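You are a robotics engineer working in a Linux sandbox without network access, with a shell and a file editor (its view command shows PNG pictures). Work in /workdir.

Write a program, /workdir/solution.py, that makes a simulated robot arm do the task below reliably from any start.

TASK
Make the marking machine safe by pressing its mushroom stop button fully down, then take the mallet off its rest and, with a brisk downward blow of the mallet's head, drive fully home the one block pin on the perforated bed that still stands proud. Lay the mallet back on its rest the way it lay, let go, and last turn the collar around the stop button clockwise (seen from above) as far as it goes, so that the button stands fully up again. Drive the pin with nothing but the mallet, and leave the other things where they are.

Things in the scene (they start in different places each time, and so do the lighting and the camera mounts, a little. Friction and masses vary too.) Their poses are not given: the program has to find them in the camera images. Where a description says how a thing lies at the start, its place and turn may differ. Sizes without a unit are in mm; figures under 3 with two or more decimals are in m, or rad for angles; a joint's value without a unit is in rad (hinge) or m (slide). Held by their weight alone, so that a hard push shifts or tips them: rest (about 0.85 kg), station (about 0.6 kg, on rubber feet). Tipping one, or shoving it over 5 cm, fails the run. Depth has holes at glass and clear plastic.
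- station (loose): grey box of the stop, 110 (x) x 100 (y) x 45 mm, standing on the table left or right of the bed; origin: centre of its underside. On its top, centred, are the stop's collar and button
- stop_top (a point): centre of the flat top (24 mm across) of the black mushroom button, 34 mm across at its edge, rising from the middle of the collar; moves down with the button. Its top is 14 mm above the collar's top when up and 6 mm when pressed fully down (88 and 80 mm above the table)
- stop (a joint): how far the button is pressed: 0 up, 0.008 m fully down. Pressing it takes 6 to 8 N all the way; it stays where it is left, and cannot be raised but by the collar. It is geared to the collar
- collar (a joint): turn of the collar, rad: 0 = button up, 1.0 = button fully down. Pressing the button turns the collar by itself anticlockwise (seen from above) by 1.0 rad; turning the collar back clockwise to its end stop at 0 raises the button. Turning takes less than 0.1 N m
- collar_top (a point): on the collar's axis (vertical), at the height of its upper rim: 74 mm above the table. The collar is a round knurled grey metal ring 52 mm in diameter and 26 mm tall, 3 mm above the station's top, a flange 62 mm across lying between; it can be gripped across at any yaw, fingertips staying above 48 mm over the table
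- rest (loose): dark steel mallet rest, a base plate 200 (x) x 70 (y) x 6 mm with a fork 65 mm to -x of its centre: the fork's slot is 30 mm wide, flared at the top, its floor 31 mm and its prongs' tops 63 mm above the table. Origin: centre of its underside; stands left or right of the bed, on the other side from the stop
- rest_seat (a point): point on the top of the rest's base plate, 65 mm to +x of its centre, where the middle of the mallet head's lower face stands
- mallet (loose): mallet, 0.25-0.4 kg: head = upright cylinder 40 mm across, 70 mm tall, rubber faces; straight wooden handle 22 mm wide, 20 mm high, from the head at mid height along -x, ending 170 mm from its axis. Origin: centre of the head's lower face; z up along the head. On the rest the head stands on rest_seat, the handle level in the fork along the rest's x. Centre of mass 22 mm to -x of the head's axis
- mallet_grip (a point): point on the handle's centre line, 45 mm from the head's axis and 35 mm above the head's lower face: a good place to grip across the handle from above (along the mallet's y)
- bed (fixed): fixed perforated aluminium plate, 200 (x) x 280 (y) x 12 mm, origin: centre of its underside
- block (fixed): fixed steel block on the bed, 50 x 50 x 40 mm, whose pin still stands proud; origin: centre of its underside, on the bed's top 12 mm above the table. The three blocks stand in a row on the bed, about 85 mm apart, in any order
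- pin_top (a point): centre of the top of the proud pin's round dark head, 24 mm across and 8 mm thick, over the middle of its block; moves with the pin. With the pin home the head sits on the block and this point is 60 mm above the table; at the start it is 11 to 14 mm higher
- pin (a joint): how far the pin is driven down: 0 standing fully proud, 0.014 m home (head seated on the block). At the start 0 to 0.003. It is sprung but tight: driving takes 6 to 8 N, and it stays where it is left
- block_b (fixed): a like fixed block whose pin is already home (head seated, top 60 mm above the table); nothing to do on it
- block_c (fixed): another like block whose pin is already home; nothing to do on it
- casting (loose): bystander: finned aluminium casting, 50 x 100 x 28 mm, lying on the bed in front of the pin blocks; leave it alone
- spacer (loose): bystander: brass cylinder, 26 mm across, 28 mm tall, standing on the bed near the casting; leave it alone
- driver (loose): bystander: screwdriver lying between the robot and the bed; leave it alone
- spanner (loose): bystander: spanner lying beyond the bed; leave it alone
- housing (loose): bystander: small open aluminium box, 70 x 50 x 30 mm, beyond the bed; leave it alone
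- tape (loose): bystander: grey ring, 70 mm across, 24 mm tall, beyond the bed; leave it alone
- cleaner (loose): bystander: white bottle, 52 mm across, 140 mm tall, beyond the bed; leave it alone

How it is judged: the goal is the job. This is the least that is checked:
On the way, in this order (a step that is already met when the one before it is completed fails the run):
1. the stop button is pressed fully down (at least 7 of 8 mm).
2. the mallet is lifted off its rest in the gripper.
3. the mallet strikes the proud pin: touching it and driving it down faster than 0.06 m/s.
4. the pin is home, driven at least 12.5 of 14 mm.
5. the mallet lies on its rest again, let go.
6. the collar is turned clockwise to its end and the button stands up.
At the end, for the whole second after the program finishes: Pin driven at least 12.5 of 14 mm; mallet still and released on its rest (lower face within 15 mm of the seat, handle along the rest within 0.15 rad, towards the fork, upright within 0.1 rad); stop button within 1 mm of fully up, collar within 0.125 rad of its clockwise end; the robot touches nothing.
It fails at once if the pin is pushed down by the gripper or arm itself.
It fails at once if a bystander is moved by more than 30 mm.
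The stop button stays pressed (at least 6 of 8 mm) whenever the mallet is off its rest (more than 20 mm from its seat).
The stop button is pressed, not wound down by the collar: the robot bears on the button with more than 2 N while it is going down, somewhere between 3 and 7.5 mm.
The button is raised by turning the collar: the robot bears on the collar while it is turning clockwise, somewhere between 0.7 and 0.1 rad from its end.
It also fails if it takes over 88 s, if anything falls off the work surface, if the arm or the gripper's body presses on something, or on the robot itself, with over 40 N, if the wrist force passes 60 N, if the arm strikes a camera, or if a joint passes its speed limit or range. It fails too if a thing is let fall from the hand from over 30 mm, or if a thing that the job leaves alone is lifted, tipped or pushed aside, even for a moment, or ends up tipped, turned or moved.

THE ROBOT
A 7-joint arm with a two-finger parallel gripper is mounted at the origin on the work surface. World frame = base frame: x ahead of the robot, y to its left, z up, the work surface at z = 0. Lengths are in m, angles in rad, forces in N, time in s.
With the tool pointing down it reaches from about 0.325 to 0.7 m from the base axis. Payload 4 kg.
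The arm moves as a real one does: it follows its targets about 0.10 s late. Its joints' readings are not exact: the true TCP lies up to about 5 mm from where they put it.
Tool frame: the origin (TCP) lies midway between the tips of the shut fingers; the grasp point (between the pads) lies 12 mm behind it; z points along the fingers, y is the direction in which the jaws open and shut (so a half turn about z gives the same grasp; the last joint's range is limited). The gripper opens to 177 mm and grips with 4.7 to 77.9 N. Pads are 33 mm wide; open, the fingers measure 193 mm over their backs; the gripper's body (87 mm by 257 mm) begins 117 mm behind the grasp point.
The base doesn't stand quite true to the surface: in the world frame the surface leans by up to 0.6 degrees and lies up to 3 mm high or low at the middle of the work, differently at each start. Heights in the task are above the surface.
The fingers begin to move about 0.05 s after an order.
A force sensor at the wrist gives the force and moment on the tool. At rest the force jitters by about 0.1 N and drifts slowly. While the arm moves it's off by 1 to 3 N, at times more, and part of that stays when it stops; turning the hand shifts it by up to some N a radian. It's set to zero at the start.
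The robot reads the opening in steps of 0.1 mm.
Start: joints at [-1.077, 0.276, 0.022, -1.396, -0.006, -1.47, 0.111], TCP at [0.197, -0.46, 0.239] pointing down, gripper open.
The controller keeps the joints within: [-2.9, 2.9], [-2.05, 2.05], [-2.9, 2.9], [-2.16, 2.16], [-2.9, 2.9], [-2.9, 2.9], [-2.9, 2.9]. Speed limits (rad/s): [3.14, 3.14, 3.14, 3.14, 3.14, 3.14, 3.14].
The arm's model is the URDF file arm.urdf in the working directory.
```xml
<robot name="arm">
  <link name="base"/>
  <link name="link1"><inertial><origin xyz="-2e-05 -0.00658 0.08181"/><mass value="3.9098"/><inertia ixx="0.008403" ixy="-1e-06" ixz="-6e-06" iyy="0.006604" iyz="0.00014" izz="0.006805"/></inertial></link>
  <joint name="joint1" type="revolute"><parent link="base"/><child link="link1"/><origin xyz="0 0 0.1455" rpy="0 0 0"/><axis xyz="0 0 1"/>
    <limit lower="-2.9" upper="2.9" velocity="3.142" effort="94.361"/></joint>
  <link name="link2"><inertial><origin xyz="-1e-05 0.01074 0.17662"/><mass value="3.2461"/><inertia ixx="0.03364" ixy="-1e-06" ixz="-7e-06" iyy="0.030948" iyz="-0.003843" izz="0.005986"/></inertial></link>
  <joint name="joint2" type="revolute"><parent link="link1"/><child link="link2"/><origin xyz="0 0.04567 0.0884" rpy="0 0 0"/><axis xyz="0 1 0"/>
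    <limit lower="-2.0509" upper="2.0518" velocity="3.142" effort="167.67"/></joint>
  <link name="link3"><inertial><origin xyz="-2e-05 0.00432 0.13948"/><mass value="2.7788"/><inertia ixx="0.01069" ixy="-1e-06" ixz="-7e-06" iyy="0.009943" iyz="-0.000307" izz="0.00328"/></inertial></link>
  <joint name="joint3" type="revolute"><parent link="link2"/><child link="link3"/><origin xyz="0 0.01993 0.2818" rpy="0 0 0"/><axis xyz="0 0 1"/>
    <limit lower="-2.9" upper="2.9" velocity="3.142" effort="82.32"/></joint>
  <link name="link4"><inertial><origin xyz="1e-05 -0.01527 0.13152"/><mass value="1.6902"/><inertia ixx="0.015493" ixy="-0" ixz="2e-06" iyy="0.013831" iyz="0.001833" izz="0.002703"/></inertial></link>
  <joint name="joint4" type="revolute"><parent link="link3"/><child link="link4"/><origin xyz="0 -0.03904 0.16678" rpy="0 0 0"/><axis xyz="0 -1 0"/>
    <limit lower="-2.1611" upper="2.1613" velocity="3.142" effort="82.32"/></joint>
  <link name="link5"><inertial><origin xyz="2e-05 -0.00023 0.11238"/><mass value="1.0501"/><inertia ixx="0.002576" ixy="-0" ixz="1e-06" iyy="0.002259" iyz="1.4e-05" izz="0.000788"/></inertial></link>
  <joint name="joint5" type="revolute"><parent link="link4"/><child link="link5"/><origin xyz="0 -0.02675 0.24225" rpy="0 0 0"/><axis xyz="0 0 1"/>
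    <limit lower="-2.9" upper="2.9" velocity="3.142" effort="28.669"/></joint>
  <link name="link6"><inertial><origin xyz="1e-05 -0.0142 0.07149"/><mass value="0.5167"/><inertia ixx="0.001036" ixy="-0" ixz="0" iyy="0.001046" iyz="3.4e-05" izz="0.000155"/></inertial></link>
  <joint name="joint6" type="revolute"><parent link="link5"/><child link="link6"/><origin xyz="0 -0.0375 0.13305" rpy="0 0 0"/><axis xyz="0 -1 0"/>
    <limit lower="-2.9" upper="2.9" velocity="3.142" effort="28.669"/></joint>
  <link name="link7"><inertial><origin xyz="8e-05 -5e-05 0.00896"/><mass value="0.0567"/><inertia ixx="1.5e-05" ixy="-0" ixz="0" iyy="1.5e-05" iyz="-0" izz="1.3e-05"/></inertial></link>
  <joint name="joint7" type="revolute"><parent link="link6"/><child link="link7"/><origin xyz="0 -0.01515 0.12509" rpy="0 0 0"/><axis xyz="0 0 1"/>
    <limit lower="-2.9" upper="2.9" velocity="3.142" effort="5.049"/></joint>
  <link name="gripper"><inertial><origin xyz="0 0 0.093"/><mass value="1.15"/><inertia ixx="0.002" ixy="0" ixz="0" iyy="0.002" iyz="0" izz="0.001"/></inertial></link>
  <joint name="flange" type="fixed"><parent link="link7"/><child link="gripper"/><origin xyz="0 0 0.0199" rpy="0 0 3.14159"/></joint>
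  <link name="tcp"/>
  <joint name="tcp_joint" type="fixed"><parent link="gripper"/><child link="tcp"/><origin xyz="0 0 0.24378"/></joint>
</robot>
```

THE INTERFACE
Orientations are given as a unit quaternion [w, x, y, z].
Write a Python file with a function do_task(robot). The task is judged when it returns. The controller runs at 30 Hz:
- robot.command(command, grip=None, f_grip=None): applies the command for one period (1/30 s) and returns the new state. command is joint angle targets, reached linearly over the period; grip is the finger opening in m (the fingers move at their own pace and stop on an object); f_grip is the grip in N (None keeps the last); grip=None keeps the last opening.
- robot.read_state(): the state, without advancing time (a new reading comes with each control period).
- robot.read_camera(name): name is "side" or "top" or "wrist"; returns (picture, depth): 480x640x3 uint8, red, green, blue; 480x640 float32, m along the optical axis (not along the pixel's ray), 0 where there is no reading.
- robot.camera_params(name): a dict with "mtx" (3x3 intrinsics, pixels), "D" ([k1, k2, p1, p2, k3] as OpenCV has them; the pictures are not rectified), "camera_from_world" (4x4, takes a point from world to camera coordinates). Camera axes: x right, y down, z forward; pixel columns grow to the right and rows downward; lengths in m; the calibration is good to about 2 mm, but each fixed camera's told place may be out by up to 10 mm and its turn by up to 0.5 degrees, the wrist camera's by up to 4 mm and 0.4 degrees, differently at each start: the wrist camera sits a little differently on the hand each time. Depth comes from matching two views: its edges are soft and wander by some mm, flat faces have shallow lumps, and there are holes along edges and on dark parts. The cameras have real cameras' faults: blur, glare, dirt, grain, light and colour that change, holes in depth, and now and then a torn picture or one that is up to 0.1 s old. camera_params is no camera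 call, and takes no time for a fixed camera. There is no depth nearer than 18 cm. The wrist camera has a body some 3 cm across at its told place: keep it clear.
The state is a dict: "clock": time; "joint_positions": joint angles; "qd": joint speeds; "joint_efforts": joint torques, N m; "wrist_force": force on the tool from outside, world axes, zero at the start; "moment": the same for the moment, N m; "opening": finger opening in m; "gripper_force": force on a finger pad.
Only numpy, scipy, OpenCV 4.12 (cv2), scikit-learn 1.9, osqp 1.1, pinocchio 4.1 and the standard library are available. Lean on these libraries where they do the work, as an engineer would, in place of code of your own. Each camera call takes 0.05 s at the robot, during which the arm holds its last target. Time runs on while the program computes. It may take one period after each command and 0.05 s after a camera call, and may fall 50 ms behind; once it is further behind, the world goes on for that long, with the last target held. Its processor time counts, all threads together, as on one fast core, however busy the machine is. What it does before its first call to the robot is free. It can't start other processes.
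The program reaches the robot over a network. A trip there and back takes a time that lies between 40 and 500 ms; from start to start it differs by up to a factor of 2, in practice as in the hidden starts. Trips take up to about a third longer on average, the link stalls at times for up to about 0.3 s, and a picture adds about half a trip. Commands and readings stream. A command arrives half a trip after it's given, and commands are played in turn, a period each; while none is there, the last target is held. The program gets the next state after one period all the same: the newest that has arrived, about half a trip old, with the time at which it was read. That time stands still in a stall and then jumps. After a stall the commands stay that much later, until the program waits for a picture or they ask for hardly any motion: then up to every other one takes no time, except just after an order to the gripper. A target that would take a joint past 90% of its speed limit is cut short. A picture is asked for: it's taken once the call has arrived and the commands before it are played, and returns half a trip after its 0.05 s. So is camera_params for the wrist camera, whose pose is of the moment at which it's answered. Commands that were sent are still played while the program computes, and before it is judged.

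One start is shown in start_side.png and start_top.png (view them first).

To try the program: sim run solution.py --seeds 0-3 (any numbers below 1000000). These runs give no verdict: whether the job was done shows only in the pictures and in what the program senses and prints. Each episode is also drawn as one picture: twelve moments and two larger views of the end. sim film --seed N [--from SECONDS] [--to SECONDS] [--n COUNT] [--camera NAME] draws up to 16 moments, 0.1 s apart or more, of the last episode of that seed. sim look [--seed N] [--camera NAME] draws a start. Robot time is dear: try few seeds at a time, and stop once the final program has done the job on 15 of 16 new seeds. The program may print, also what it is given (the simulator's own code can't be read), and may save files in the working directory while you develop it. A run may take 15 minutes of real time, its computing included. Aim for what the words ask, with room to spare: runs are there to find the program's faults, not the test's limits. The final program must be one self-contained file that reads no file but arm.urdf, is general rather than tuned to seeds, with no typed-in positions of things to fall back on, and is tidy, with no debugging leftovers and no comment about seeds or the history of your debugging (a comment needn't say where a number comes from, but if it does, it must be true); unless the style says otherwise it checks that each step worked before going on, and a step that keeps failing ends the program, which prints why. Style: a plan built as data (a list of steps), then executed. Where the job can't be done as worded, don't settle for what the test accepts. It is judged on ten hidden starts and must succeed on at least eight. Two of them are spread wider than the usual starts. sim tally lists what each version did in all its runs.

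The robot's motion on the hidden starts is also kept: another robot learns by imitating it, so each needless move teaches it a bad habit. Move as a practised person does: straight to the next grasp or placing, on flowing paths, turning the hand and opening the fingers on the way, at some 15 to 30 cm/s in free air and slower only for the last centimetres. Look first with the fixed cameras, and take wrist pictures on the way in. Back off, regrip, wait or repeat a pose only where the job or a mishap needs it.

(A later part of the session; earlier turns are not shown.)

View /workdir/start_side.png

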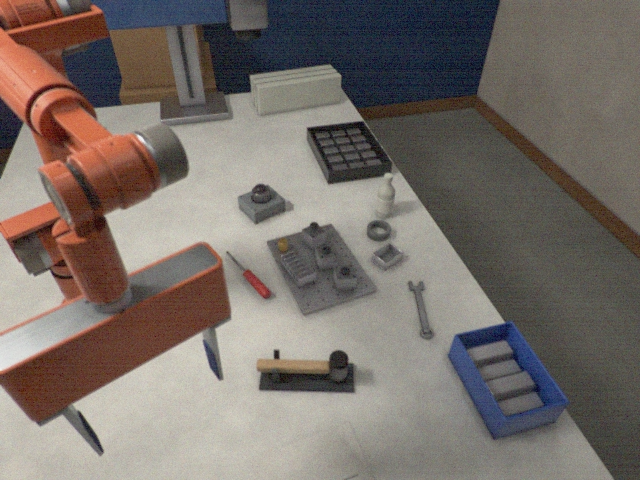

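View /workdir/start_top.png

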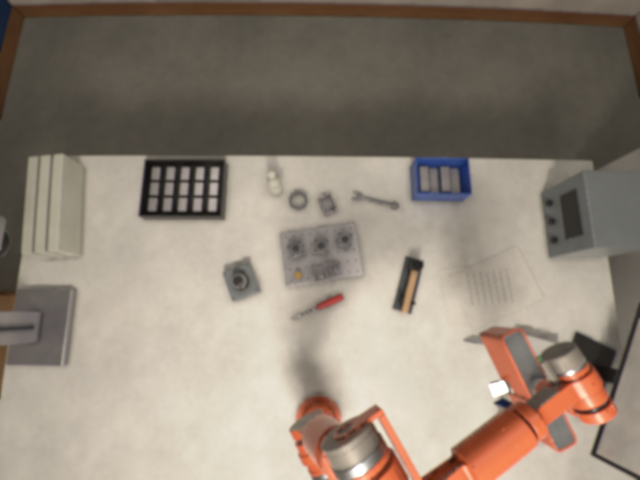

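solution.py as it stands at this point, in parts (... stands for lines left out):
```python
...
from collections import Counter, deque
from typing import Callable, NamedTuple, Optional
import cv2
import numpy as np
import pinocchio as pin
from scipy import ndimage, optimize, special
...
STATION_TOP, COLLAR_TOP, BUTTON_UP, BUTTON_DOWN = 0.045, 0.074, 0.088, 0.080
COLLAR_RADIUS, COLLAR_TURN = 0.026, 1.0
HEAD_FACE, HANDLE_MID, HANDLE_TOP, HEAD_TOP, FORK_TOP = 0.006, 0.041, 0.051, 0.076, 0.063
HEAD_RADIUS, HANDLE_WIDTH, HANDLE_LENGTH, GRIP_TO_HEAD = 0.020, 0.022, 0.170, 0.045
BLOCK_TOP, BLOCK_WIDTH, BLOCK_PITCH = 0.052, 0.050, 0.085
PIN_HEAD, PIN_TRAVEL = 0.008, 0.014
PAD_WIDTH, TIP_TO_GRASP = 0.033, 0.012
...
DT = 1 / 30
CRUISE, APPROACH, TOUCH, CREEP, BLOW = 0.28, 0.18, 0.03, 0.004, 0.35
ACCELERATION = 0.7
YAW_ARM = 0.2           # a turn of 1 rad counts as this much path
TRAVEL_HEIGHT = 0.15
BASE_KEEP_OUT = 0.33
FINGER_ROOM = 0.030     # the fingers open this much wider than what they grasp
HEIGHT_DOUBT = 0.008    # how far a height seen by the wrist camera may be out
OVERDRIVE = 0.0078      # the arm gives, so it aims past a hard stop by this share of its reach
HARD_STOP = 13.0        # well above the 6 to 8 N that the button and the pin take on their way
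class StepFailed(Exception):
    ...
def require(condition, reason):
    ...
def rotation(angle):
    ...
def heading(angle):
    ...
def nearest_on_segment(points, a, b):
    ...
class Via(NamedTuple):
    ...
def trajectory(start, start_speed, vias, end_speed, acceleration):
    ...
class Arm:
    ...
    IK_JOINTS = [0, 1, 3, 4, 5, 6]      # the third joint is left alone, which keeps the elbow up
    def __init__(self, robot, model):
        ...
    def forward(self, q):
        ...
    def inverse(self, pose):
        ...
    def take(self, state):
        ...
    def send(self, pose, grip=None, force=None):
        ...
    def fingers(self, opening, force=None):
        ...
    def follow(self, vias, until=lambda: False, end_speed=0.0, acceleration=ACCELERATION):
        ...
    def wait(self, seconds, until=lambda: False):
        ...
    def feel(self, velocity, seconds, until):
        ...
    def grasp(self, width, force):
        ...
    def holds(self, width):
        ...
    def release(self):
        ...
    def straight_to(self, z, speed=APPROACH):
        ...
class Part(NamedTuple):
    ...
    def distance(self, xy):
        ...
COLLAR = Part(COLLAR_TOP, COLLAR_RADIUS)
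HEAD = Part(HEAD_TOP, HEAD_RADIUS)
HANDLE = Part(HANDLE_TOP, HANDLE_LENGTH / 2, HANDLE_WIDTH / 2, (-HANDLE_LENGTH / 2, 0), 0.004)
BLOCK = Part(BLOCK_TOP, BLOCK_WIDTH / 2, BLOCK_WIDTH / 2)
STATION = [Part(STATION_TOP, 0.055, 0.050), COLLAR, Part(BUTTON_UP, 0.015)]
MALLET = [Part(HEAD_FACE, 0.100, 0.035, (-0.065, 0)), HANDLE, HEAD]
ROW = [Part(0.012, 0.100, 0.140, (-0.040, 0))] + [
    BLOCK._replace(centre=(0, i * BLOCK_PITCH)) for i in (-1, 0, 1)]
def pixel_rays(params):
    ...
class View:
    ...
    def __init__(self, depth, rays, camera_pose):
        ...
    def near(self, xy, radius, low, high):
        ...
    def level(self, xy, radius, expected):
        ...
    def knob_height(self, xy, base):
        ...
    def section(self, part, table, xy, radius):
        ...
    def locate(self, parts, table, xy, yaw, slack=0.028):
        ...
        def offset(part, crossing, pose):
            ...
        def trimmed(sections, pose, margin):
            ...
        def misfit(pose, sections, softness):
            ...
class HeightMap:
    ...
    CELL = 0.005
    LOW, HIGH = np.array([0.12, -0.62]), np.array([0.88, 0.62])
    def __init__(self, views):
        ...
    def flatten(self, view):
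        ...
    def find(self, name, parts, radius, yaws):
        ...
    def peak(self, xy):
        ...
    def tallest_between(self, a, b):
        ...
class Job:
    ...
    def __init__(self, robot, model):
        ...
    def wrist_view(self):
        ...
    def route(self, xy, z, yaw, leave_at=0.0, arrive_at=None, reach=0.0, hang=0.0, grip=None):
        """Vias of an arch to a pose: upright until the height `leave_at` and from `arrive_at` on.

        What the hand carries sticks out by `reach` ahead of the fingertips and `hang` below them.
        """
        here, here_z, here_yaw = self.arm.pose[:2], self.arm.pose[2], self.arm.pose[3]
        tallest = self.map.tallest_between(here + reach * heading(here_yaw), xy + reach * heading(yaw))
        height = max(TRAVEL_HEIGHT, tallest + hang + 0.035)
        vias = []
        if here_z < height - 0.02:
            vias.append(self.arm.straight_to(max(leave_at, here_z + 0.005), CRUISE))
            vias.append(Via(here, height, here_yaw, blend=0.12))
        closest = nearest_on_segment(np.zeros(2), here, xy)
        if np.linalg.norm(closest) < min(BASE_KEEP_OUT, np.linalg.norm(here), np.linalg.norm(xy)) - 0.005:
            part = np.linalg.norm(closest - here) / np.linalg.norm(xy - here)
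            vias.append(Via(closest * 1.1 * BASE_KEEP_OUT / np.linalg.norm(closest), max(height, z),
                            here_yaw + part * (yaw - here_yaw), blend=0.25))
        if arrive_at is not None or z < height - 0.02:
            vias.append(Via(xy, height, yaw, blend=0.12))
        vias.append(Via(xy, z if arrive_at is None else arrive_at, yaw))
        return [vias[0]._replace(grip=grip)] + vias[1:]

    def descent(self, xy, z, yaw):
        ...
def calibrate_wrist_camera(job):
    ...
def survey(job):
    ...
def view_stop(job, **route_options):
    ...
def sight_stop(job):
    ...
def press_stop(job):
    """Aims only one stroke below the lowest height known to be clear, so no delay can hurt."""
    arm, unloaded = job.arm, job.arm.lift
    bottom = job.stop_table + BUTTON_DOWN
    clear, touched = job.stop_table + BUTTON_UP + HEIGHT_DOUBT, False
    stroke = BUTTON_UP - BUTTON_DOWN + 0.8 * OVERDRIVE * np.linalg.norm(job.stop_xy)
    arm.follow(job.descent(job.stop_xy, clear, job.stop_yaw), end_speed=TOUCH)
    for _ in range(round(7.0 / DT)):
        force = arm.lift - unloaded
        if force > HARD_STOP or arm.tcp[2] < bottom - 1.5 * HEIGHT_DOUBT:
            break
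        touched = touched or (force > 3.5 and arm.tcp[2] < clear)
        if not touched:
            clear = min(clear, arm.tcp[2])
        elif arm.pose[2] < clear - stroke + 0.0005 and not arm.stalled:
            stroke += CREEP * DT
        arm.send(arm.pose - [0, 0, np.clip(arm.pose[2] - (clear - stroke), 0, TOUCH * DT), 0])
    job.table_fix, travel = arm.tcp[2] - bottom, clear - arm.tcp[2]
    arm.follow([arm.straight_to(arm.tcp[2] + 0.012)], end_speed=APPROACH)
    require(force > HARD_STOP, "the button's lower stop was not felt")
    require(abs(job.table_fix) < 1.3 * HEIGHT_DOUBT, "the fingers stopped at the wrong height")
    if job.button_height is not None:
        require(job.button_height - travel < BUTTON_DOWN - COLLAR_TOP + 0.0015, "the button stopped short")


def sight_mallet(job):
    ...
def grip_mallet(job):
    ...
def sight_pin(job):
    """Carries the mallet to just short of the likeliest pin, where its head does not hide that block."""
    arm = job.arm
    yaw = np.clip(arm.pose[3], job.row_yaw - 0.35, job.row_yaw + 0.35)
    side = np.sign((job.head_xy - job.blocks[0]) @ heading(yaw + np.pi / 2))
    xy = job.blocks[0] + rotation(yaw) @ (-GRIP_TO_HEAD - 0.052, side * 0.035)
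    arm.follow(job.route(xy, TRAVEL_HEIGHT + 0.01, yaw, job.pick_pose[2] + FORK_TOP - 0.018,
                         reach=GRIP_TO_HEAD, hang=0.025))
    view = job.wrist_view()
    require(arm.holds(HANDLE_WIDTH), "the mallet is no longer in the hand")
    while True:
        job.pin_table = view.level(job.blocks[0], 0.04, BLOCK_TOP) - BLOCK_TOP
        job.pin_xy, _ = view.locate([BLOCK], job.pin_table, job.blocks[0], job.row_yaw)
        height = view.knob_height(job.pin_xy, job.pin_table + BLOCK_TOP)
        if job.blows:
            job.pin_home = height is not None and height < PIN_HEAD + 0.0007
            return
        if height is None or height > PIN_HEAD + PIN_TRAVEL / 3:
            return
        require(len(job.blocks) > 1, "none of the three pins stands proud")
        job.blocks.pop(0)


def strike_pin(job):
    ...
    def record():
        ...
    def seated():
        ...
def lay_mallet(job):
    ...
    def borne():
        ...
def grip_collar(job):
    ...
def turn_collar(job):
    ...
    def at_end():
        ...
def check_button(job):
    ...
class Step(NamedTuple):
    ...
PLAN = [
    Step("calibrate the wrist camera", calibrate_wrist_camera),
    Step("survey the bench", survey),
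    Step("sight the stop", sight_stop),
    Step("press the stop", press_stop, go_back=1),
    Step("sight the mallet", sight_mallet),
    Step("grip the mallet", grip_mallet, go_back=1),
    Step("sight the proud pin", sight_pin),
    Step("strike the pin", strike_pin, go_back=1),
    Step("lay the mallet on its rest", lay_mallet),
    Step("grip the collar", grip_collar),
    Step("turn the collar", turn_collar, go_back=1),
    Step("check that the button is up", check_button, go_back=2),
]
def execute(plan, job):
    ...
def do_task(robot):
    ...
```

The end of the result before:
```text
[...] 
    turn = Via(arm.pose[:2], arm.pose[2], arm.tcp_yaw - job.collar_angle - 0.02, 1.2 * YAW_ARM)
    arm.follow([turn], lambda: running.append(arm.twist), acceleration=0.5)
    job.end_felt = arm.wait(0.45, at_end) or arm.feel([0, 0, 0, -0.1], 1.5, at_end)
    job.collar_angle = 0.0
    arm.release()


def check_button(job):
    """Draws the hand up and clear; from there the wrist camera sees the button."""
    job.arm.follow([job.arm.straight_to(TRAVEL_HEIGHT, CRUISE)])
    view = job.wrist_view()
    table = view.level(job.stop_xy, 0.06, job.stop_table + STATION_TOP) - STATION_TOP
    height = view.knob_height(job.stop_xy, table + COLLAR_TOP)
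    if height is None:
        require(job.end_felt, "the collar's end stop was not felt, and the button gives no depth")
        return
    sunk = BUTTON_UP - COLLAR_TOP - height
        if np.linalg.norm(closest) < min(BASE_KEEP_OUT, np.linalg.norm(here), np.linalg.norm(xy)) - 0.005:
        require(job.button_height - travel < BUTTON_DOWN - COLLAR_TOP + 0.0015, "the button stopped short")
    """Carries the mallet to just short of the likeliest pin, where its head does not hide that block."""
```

```bash
cd /workdir; python3 - <<'E'
s=open('solution.py').read()
def rep(a,b):
    global s
    assert s.count(a)==1,a
    s=s.replace(a,b)
rep('''        if np.linalg.norm(closest) < min(BASE_KEEP_OUT, np.linalg.norm(here), np.linalg.norm(xy)) - 0.005:
''','''        keep_out = min(BASE_KEEP_OUT, np.linalg.norm(here), np.linalg.norm(xy))
        if np.linalg.norm(closest) < keep_out - 0.005:
''')
rep('''        require(job.button_height - travel < BUTTON_DOWN - COLLAR_TOP + 0.0015, "the button stopped short")
''','''        still_to_go = COLLAR_TOP + job.button_height - travel - BUTTON_DOWN
        require(still_to_go < 0.0015, "the button stopped short")
''')
rep("where its head does not hide that block.","whose block its head then leaves in view.")
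rep("Carries the mallet to just short of the likeliest pin, whose block its head then leaves in view.","Carries the mallet to just short of the likeliest pin, so that its head does not hide it.")
rep("so no delay can hurt.","which bounds the force.")
open('solution.py','w').write(s)
E
sim run solution.py --seeds 2000-2003; sim run solution.py --seeds 2004-2007
```

```text
seed 2000: ran (24.62 s, 0.28 s of it while the program computed)
  peaks (forces smoothed over 0.04 s; joint_speed as a share of its limit): {'wrist_N': 19.78, 'joint_speed': 0.38}
  printed:
    Done: the pin is home, the mallet is on its rest and the button is up.
seed 2001: ran (26.52 s, 0.33 s of it while the program computed)
  peaks (forces smoothed over 0.04 s; joint_speed as a share of its limit): {'wrist_N': 19.48, 'joint_speed': 0.38}
  printed:
    Done: the pin is home, the mallet is on its rest and the button is up.
seed 2002: ran (23.95 s, 0.33 s of it while the program computed)
  peaks (forces smoothed over 0.04 s; joint_speed as a share of its limit): {'wrist_N': 17.65, 'joint_speed': 0.38}
  printed:
    Done: the pin is home, the mallet is on its rest and the button is up.
seed 2003: ran (25.12 s, 0.29 s of it while the program computed)
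  peaks (forces smoothed over 0.04 s; joint_speed as a share of its limit): {'wrist_N': 16.69, 'joint_speed': 0.38}
  printed:
    Done: the pin is home, the mallet is on its rest and the button is up.
seed 2000 drawn, picture: /workdir/pics/film_42_2000.png
seed 2001 drawn, picture: /workdir/pics/film_42_2001.png
seed 2002 drawn, picture: /workdir/pics/film_42_2002.png
seed 2003 drawn, picture: /workdir/pics/film_42_2003.png
4 run
seed 2004: ran (26.7 s, 0.28 s of it while the program computed)
  peaks (forces smoothed over 0.04 s; joint_speed as a share of its limit): {'wrist_N': 20.13, 'joint_speed': 0.38}
  printed:
    Done: the pin is home, the mallet is on its rest and the button is up.
seed 2005: ran (27.02 s, 0.28 s of it while the program computed)
  peaks (forces smoothed over 0.04 s; joint_speed as a share of its limit): {'wrist_N': 20.86, 'joint_speed': 0.38}
  printed:
    Done: the pin is home, the mallet is on its rest and the button is up.
seed 2006: ran (27.14 s, 0.3 s of it while the program computed)
  peaks (forces smoothed over 0.04 s; joint_speed as a share of its limit): {'wrist_N': 19.63, 'joint_speed': 0.38}
  printed:
    Done: the pin is home, the mallet is on its rest and the button is up.
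seed 2007: ran (26.11 s, 0.28 s of it while the program computed)
  peaks (forces smoothed over 0.04 s; joint_speed as a share of its limit): {'wrist_N': 16.09, 'joint_speed': 0.38}
  printed:
    Done: the pin is home, the mallet is on its rest and the button is up.
seed 2004 drawn, picture: /workdir/pics/film_46_2004.png
seed 2005 drawn, picture: /workdir/pics/film_46_2005.png
seed 2006 drawn, picture: /workdir/pics/film_46_2006.png
seed 2007 drawn, picture: /workdir/pics/film_46_2007.png
4 run
```

```bash
cd /workdir; sim run solution.py --seeds 2008-2011 | grep -v drawn; sim run solution.py --seeds 2012-2015 | grep -v drawn; sim tally; python3 -c "
import cv2,glob,numpy as np
for k in (0,1):
    im=[cv2.imread(glob.glob(f'pics/film_*_{s}.png')[0])[675:] for s in range(2000+8*k,2008+8*k)]
    im=[np.hstack([i[:340,100:500],cv2.resize(i[130:334,735:1071],(560,340),interpolation=cv2.INTER_CUBIC)]) for i in im]
    cv2.imwrite(f'dev/end{k}.png',np.vstack([np.hstack(im[i:i+2]) for i in range(0,8,2)]))
"
```

View /workdir/dev/end0.png

View /workdir/dev/end1.png

```text
seed 2008: ran (26.34 s, 0.28 s of it while the program computed)
  peaks (forces smoothed over 0.04 s; joint_speed as a share of its limit): {'wrist_N': 22.02, 'joint_speed': 0.38}
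  printed:
    Done: the pin is home, the mallet is on its rest and the button is up.
seed 2009: ran (24.89 s, 0.28 s of it while the program computed)
  peaks (forces smoothed over 0.04 s; joint_speed as a share of its limit): {'wrist_N': 24.17, 'joint_speed': 0.38}
  printed:
    Done: the pin is home, the mallet is on its rest and the button is up.
seed 2010: ran (24.52 s, 0.26 s of it while the program computed)
  peaks (forces smoothed over 0.04 s; joint_speed as a share of its limit): {'wrist_N': 14.63, 'joint_speed': 0.38}
  printed:
    Done: the pin is home, the mallet is on its rest and the button is up.
seed 2011: ran (24.92 s, 0.3 s of it while the program computed)
  peaks (forces smoothed over 0.04 s; joint_speed as a share of its limit): {'wrist_N': 30.99, 'joint_speed': 0.38}
  printed:
    Done: the pin is home, the mallet is on its rest and the button is up.
4 run
seed 2012: ran (24.77 s, 0.28 s of it while the program computed)
  peaks (forces smoothed over 0.04 s; joint_speed as a share of its limit): {'wrist_N': 17.59, 'joint_speed': 0.38}
  printed:
    Done: the pin is home, the mallet is on its rest and the button is up.
seed 2013: ran (25.8 s, 0.27 s of it while the program computed)
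  peaks (forces smoothed over 0.04 s; joint_speed as a share of its limit): {'wrist_N': 24.47, 'joint_speed': 0.38}
  printed:
    Done: the pin is home, the mallet is on its rest and the button is up.
seed 2014: ran (26.13 s, 0.25 s of it while the program computed)
  peaks (forces smoothed over 0.04 s; joint_speed as a share of its limit): {'wrist_N': 18.79, 'joint_speed': 0.38}
  printed:
    Done: the pin is home, the mallet is on its rest and the button is up.
seed 2015: ran (26.1 s, 0.28 s of it while the program computed)
  peaks (forces smoothed over 0.04 s; joint_speed as a share of its limit): {'wrist_N': 17.98, 'joint_speed': 0.38}
  printed:
    Done: the pin is home, the mallet is on its rest and the button is up.
4 run
version 1, dev/probe.py: 18 runs, on seeds 0-17; peak wrist force 1 N, highest fall 0 mm, largest shift of a thing to be left alone 0 mm
version 2, dev/e1.py: 4 runs, on seeds 0-1,8,11; peak wrist force 35 N, highest fall 0 mm, largest shift of a thing to be left alone 0 mm
version 3, dev/w.py: 15 runs, on seeds 1-6,8,13-14,100-103; peak wrist force 48 N, highest fall 0 mm, largest shift of a thing to be left alone 0 mm
version 4, dev/f1.py: 1 runs, on seeds 15; peak wrist force 30 N, highest fall 0 mm, largest shift of a thing to be left alone 0 mm
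version 5, solution.py as it stands: 16 runs, on seeds 2000-2015; peak wrist force 31 N, highest fall 0 mm, largest shift of a thing to be left alone 0 mm
```

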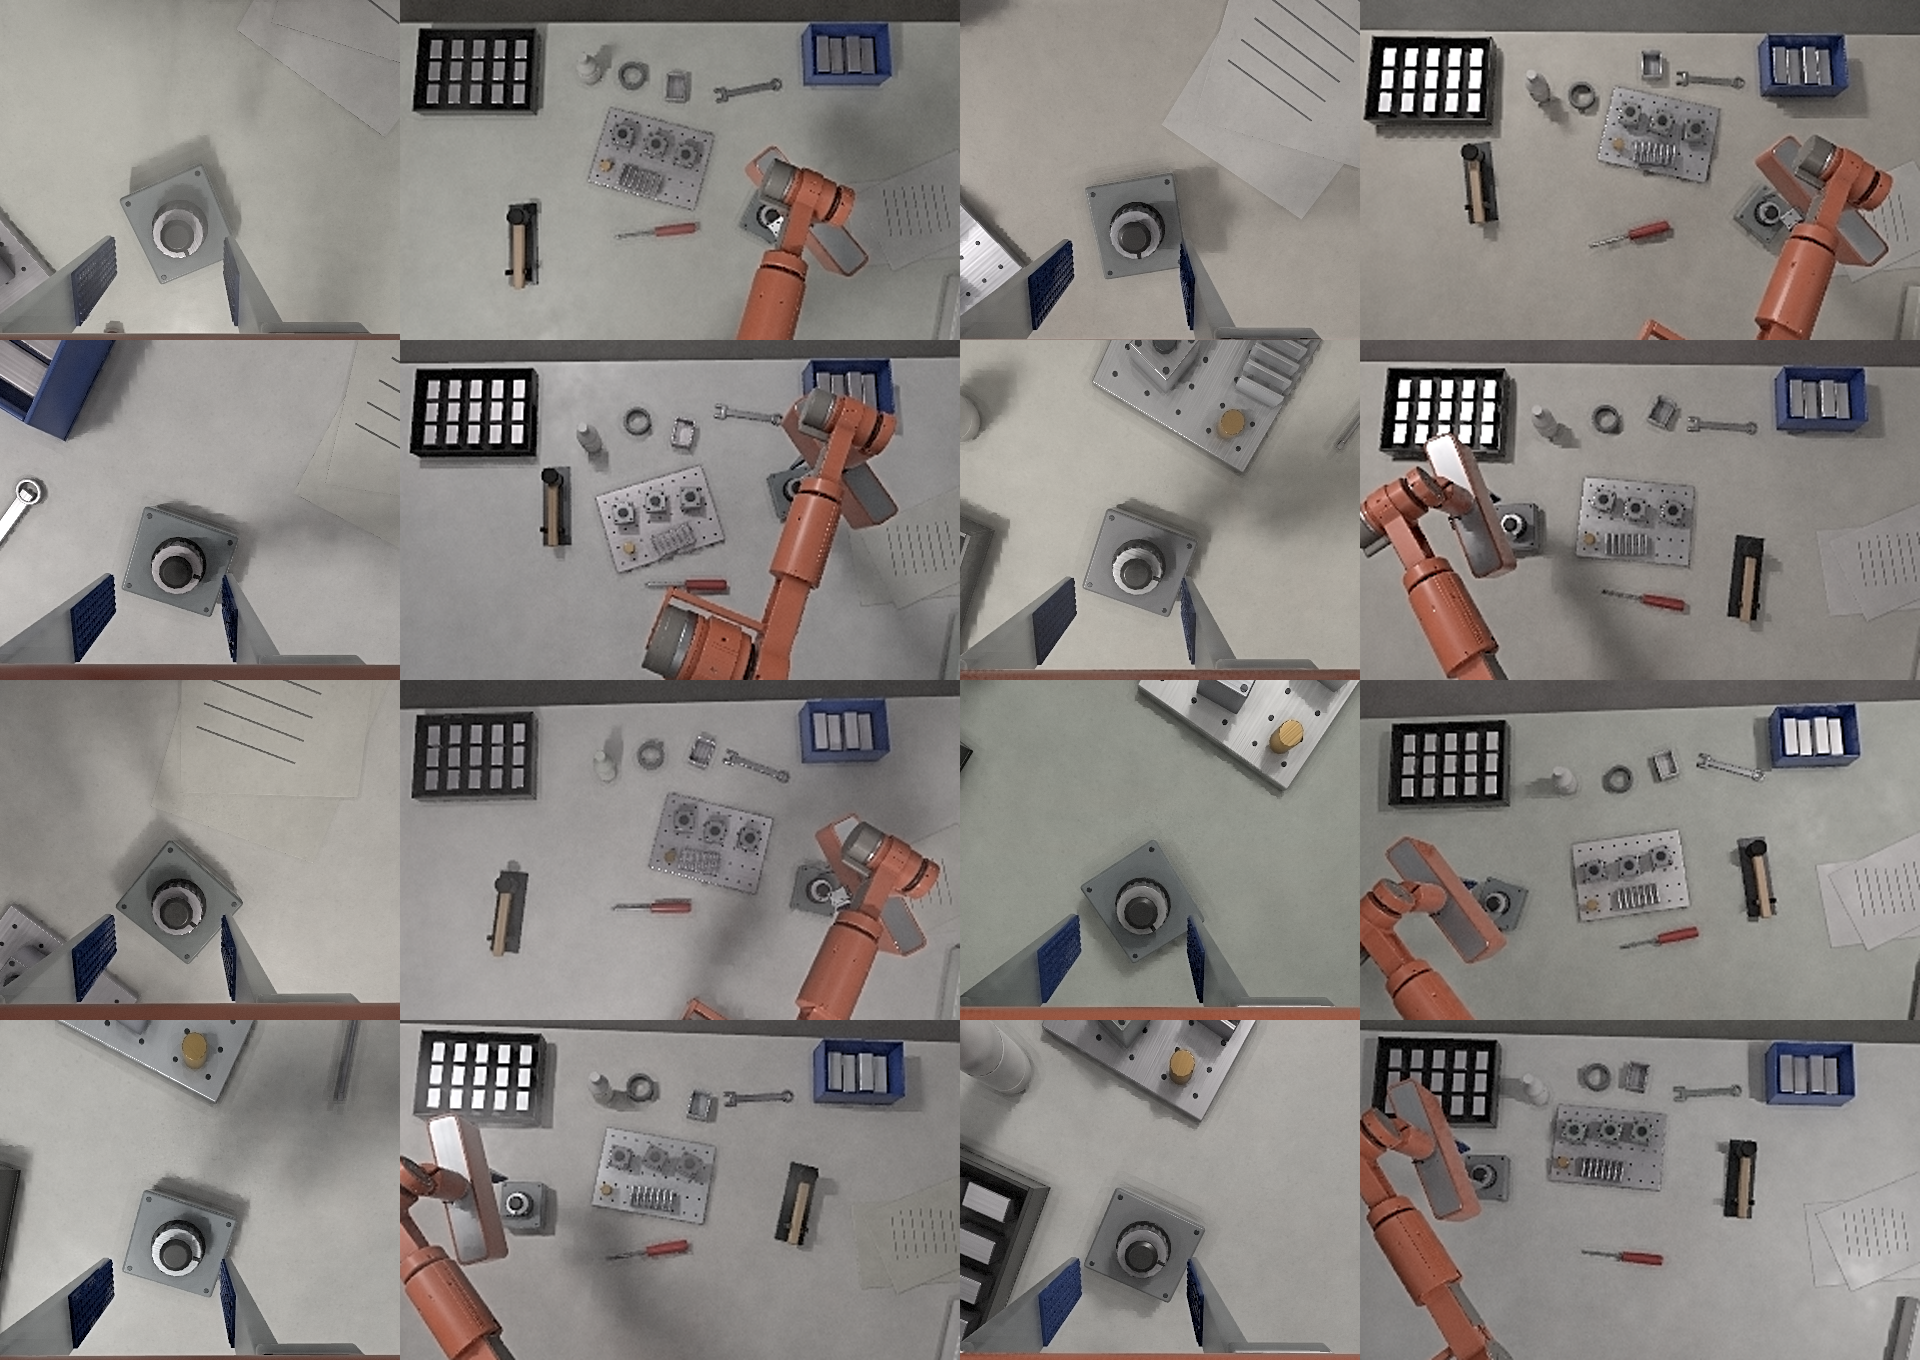

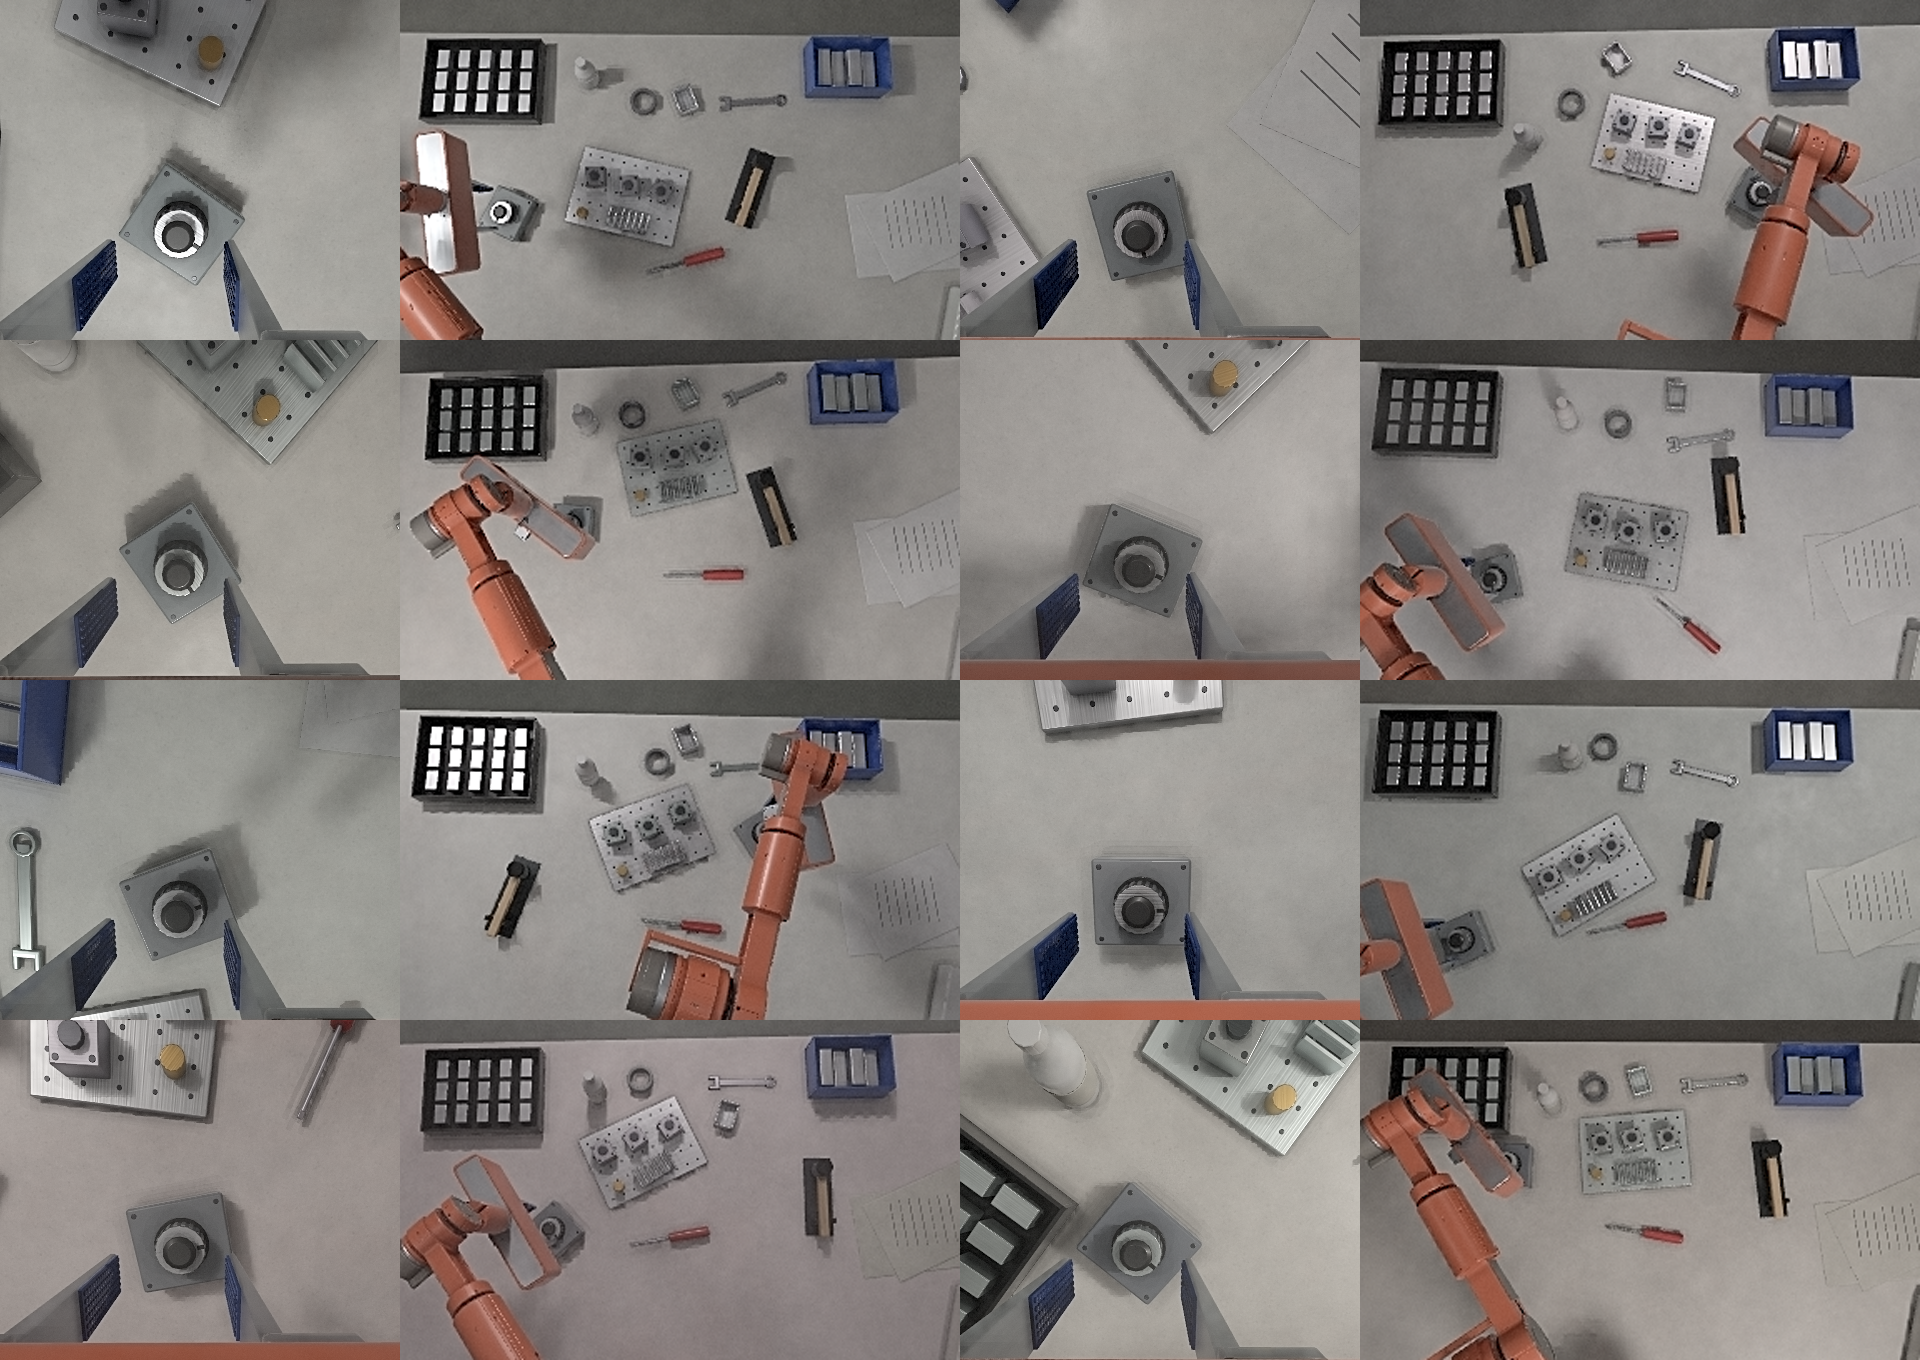

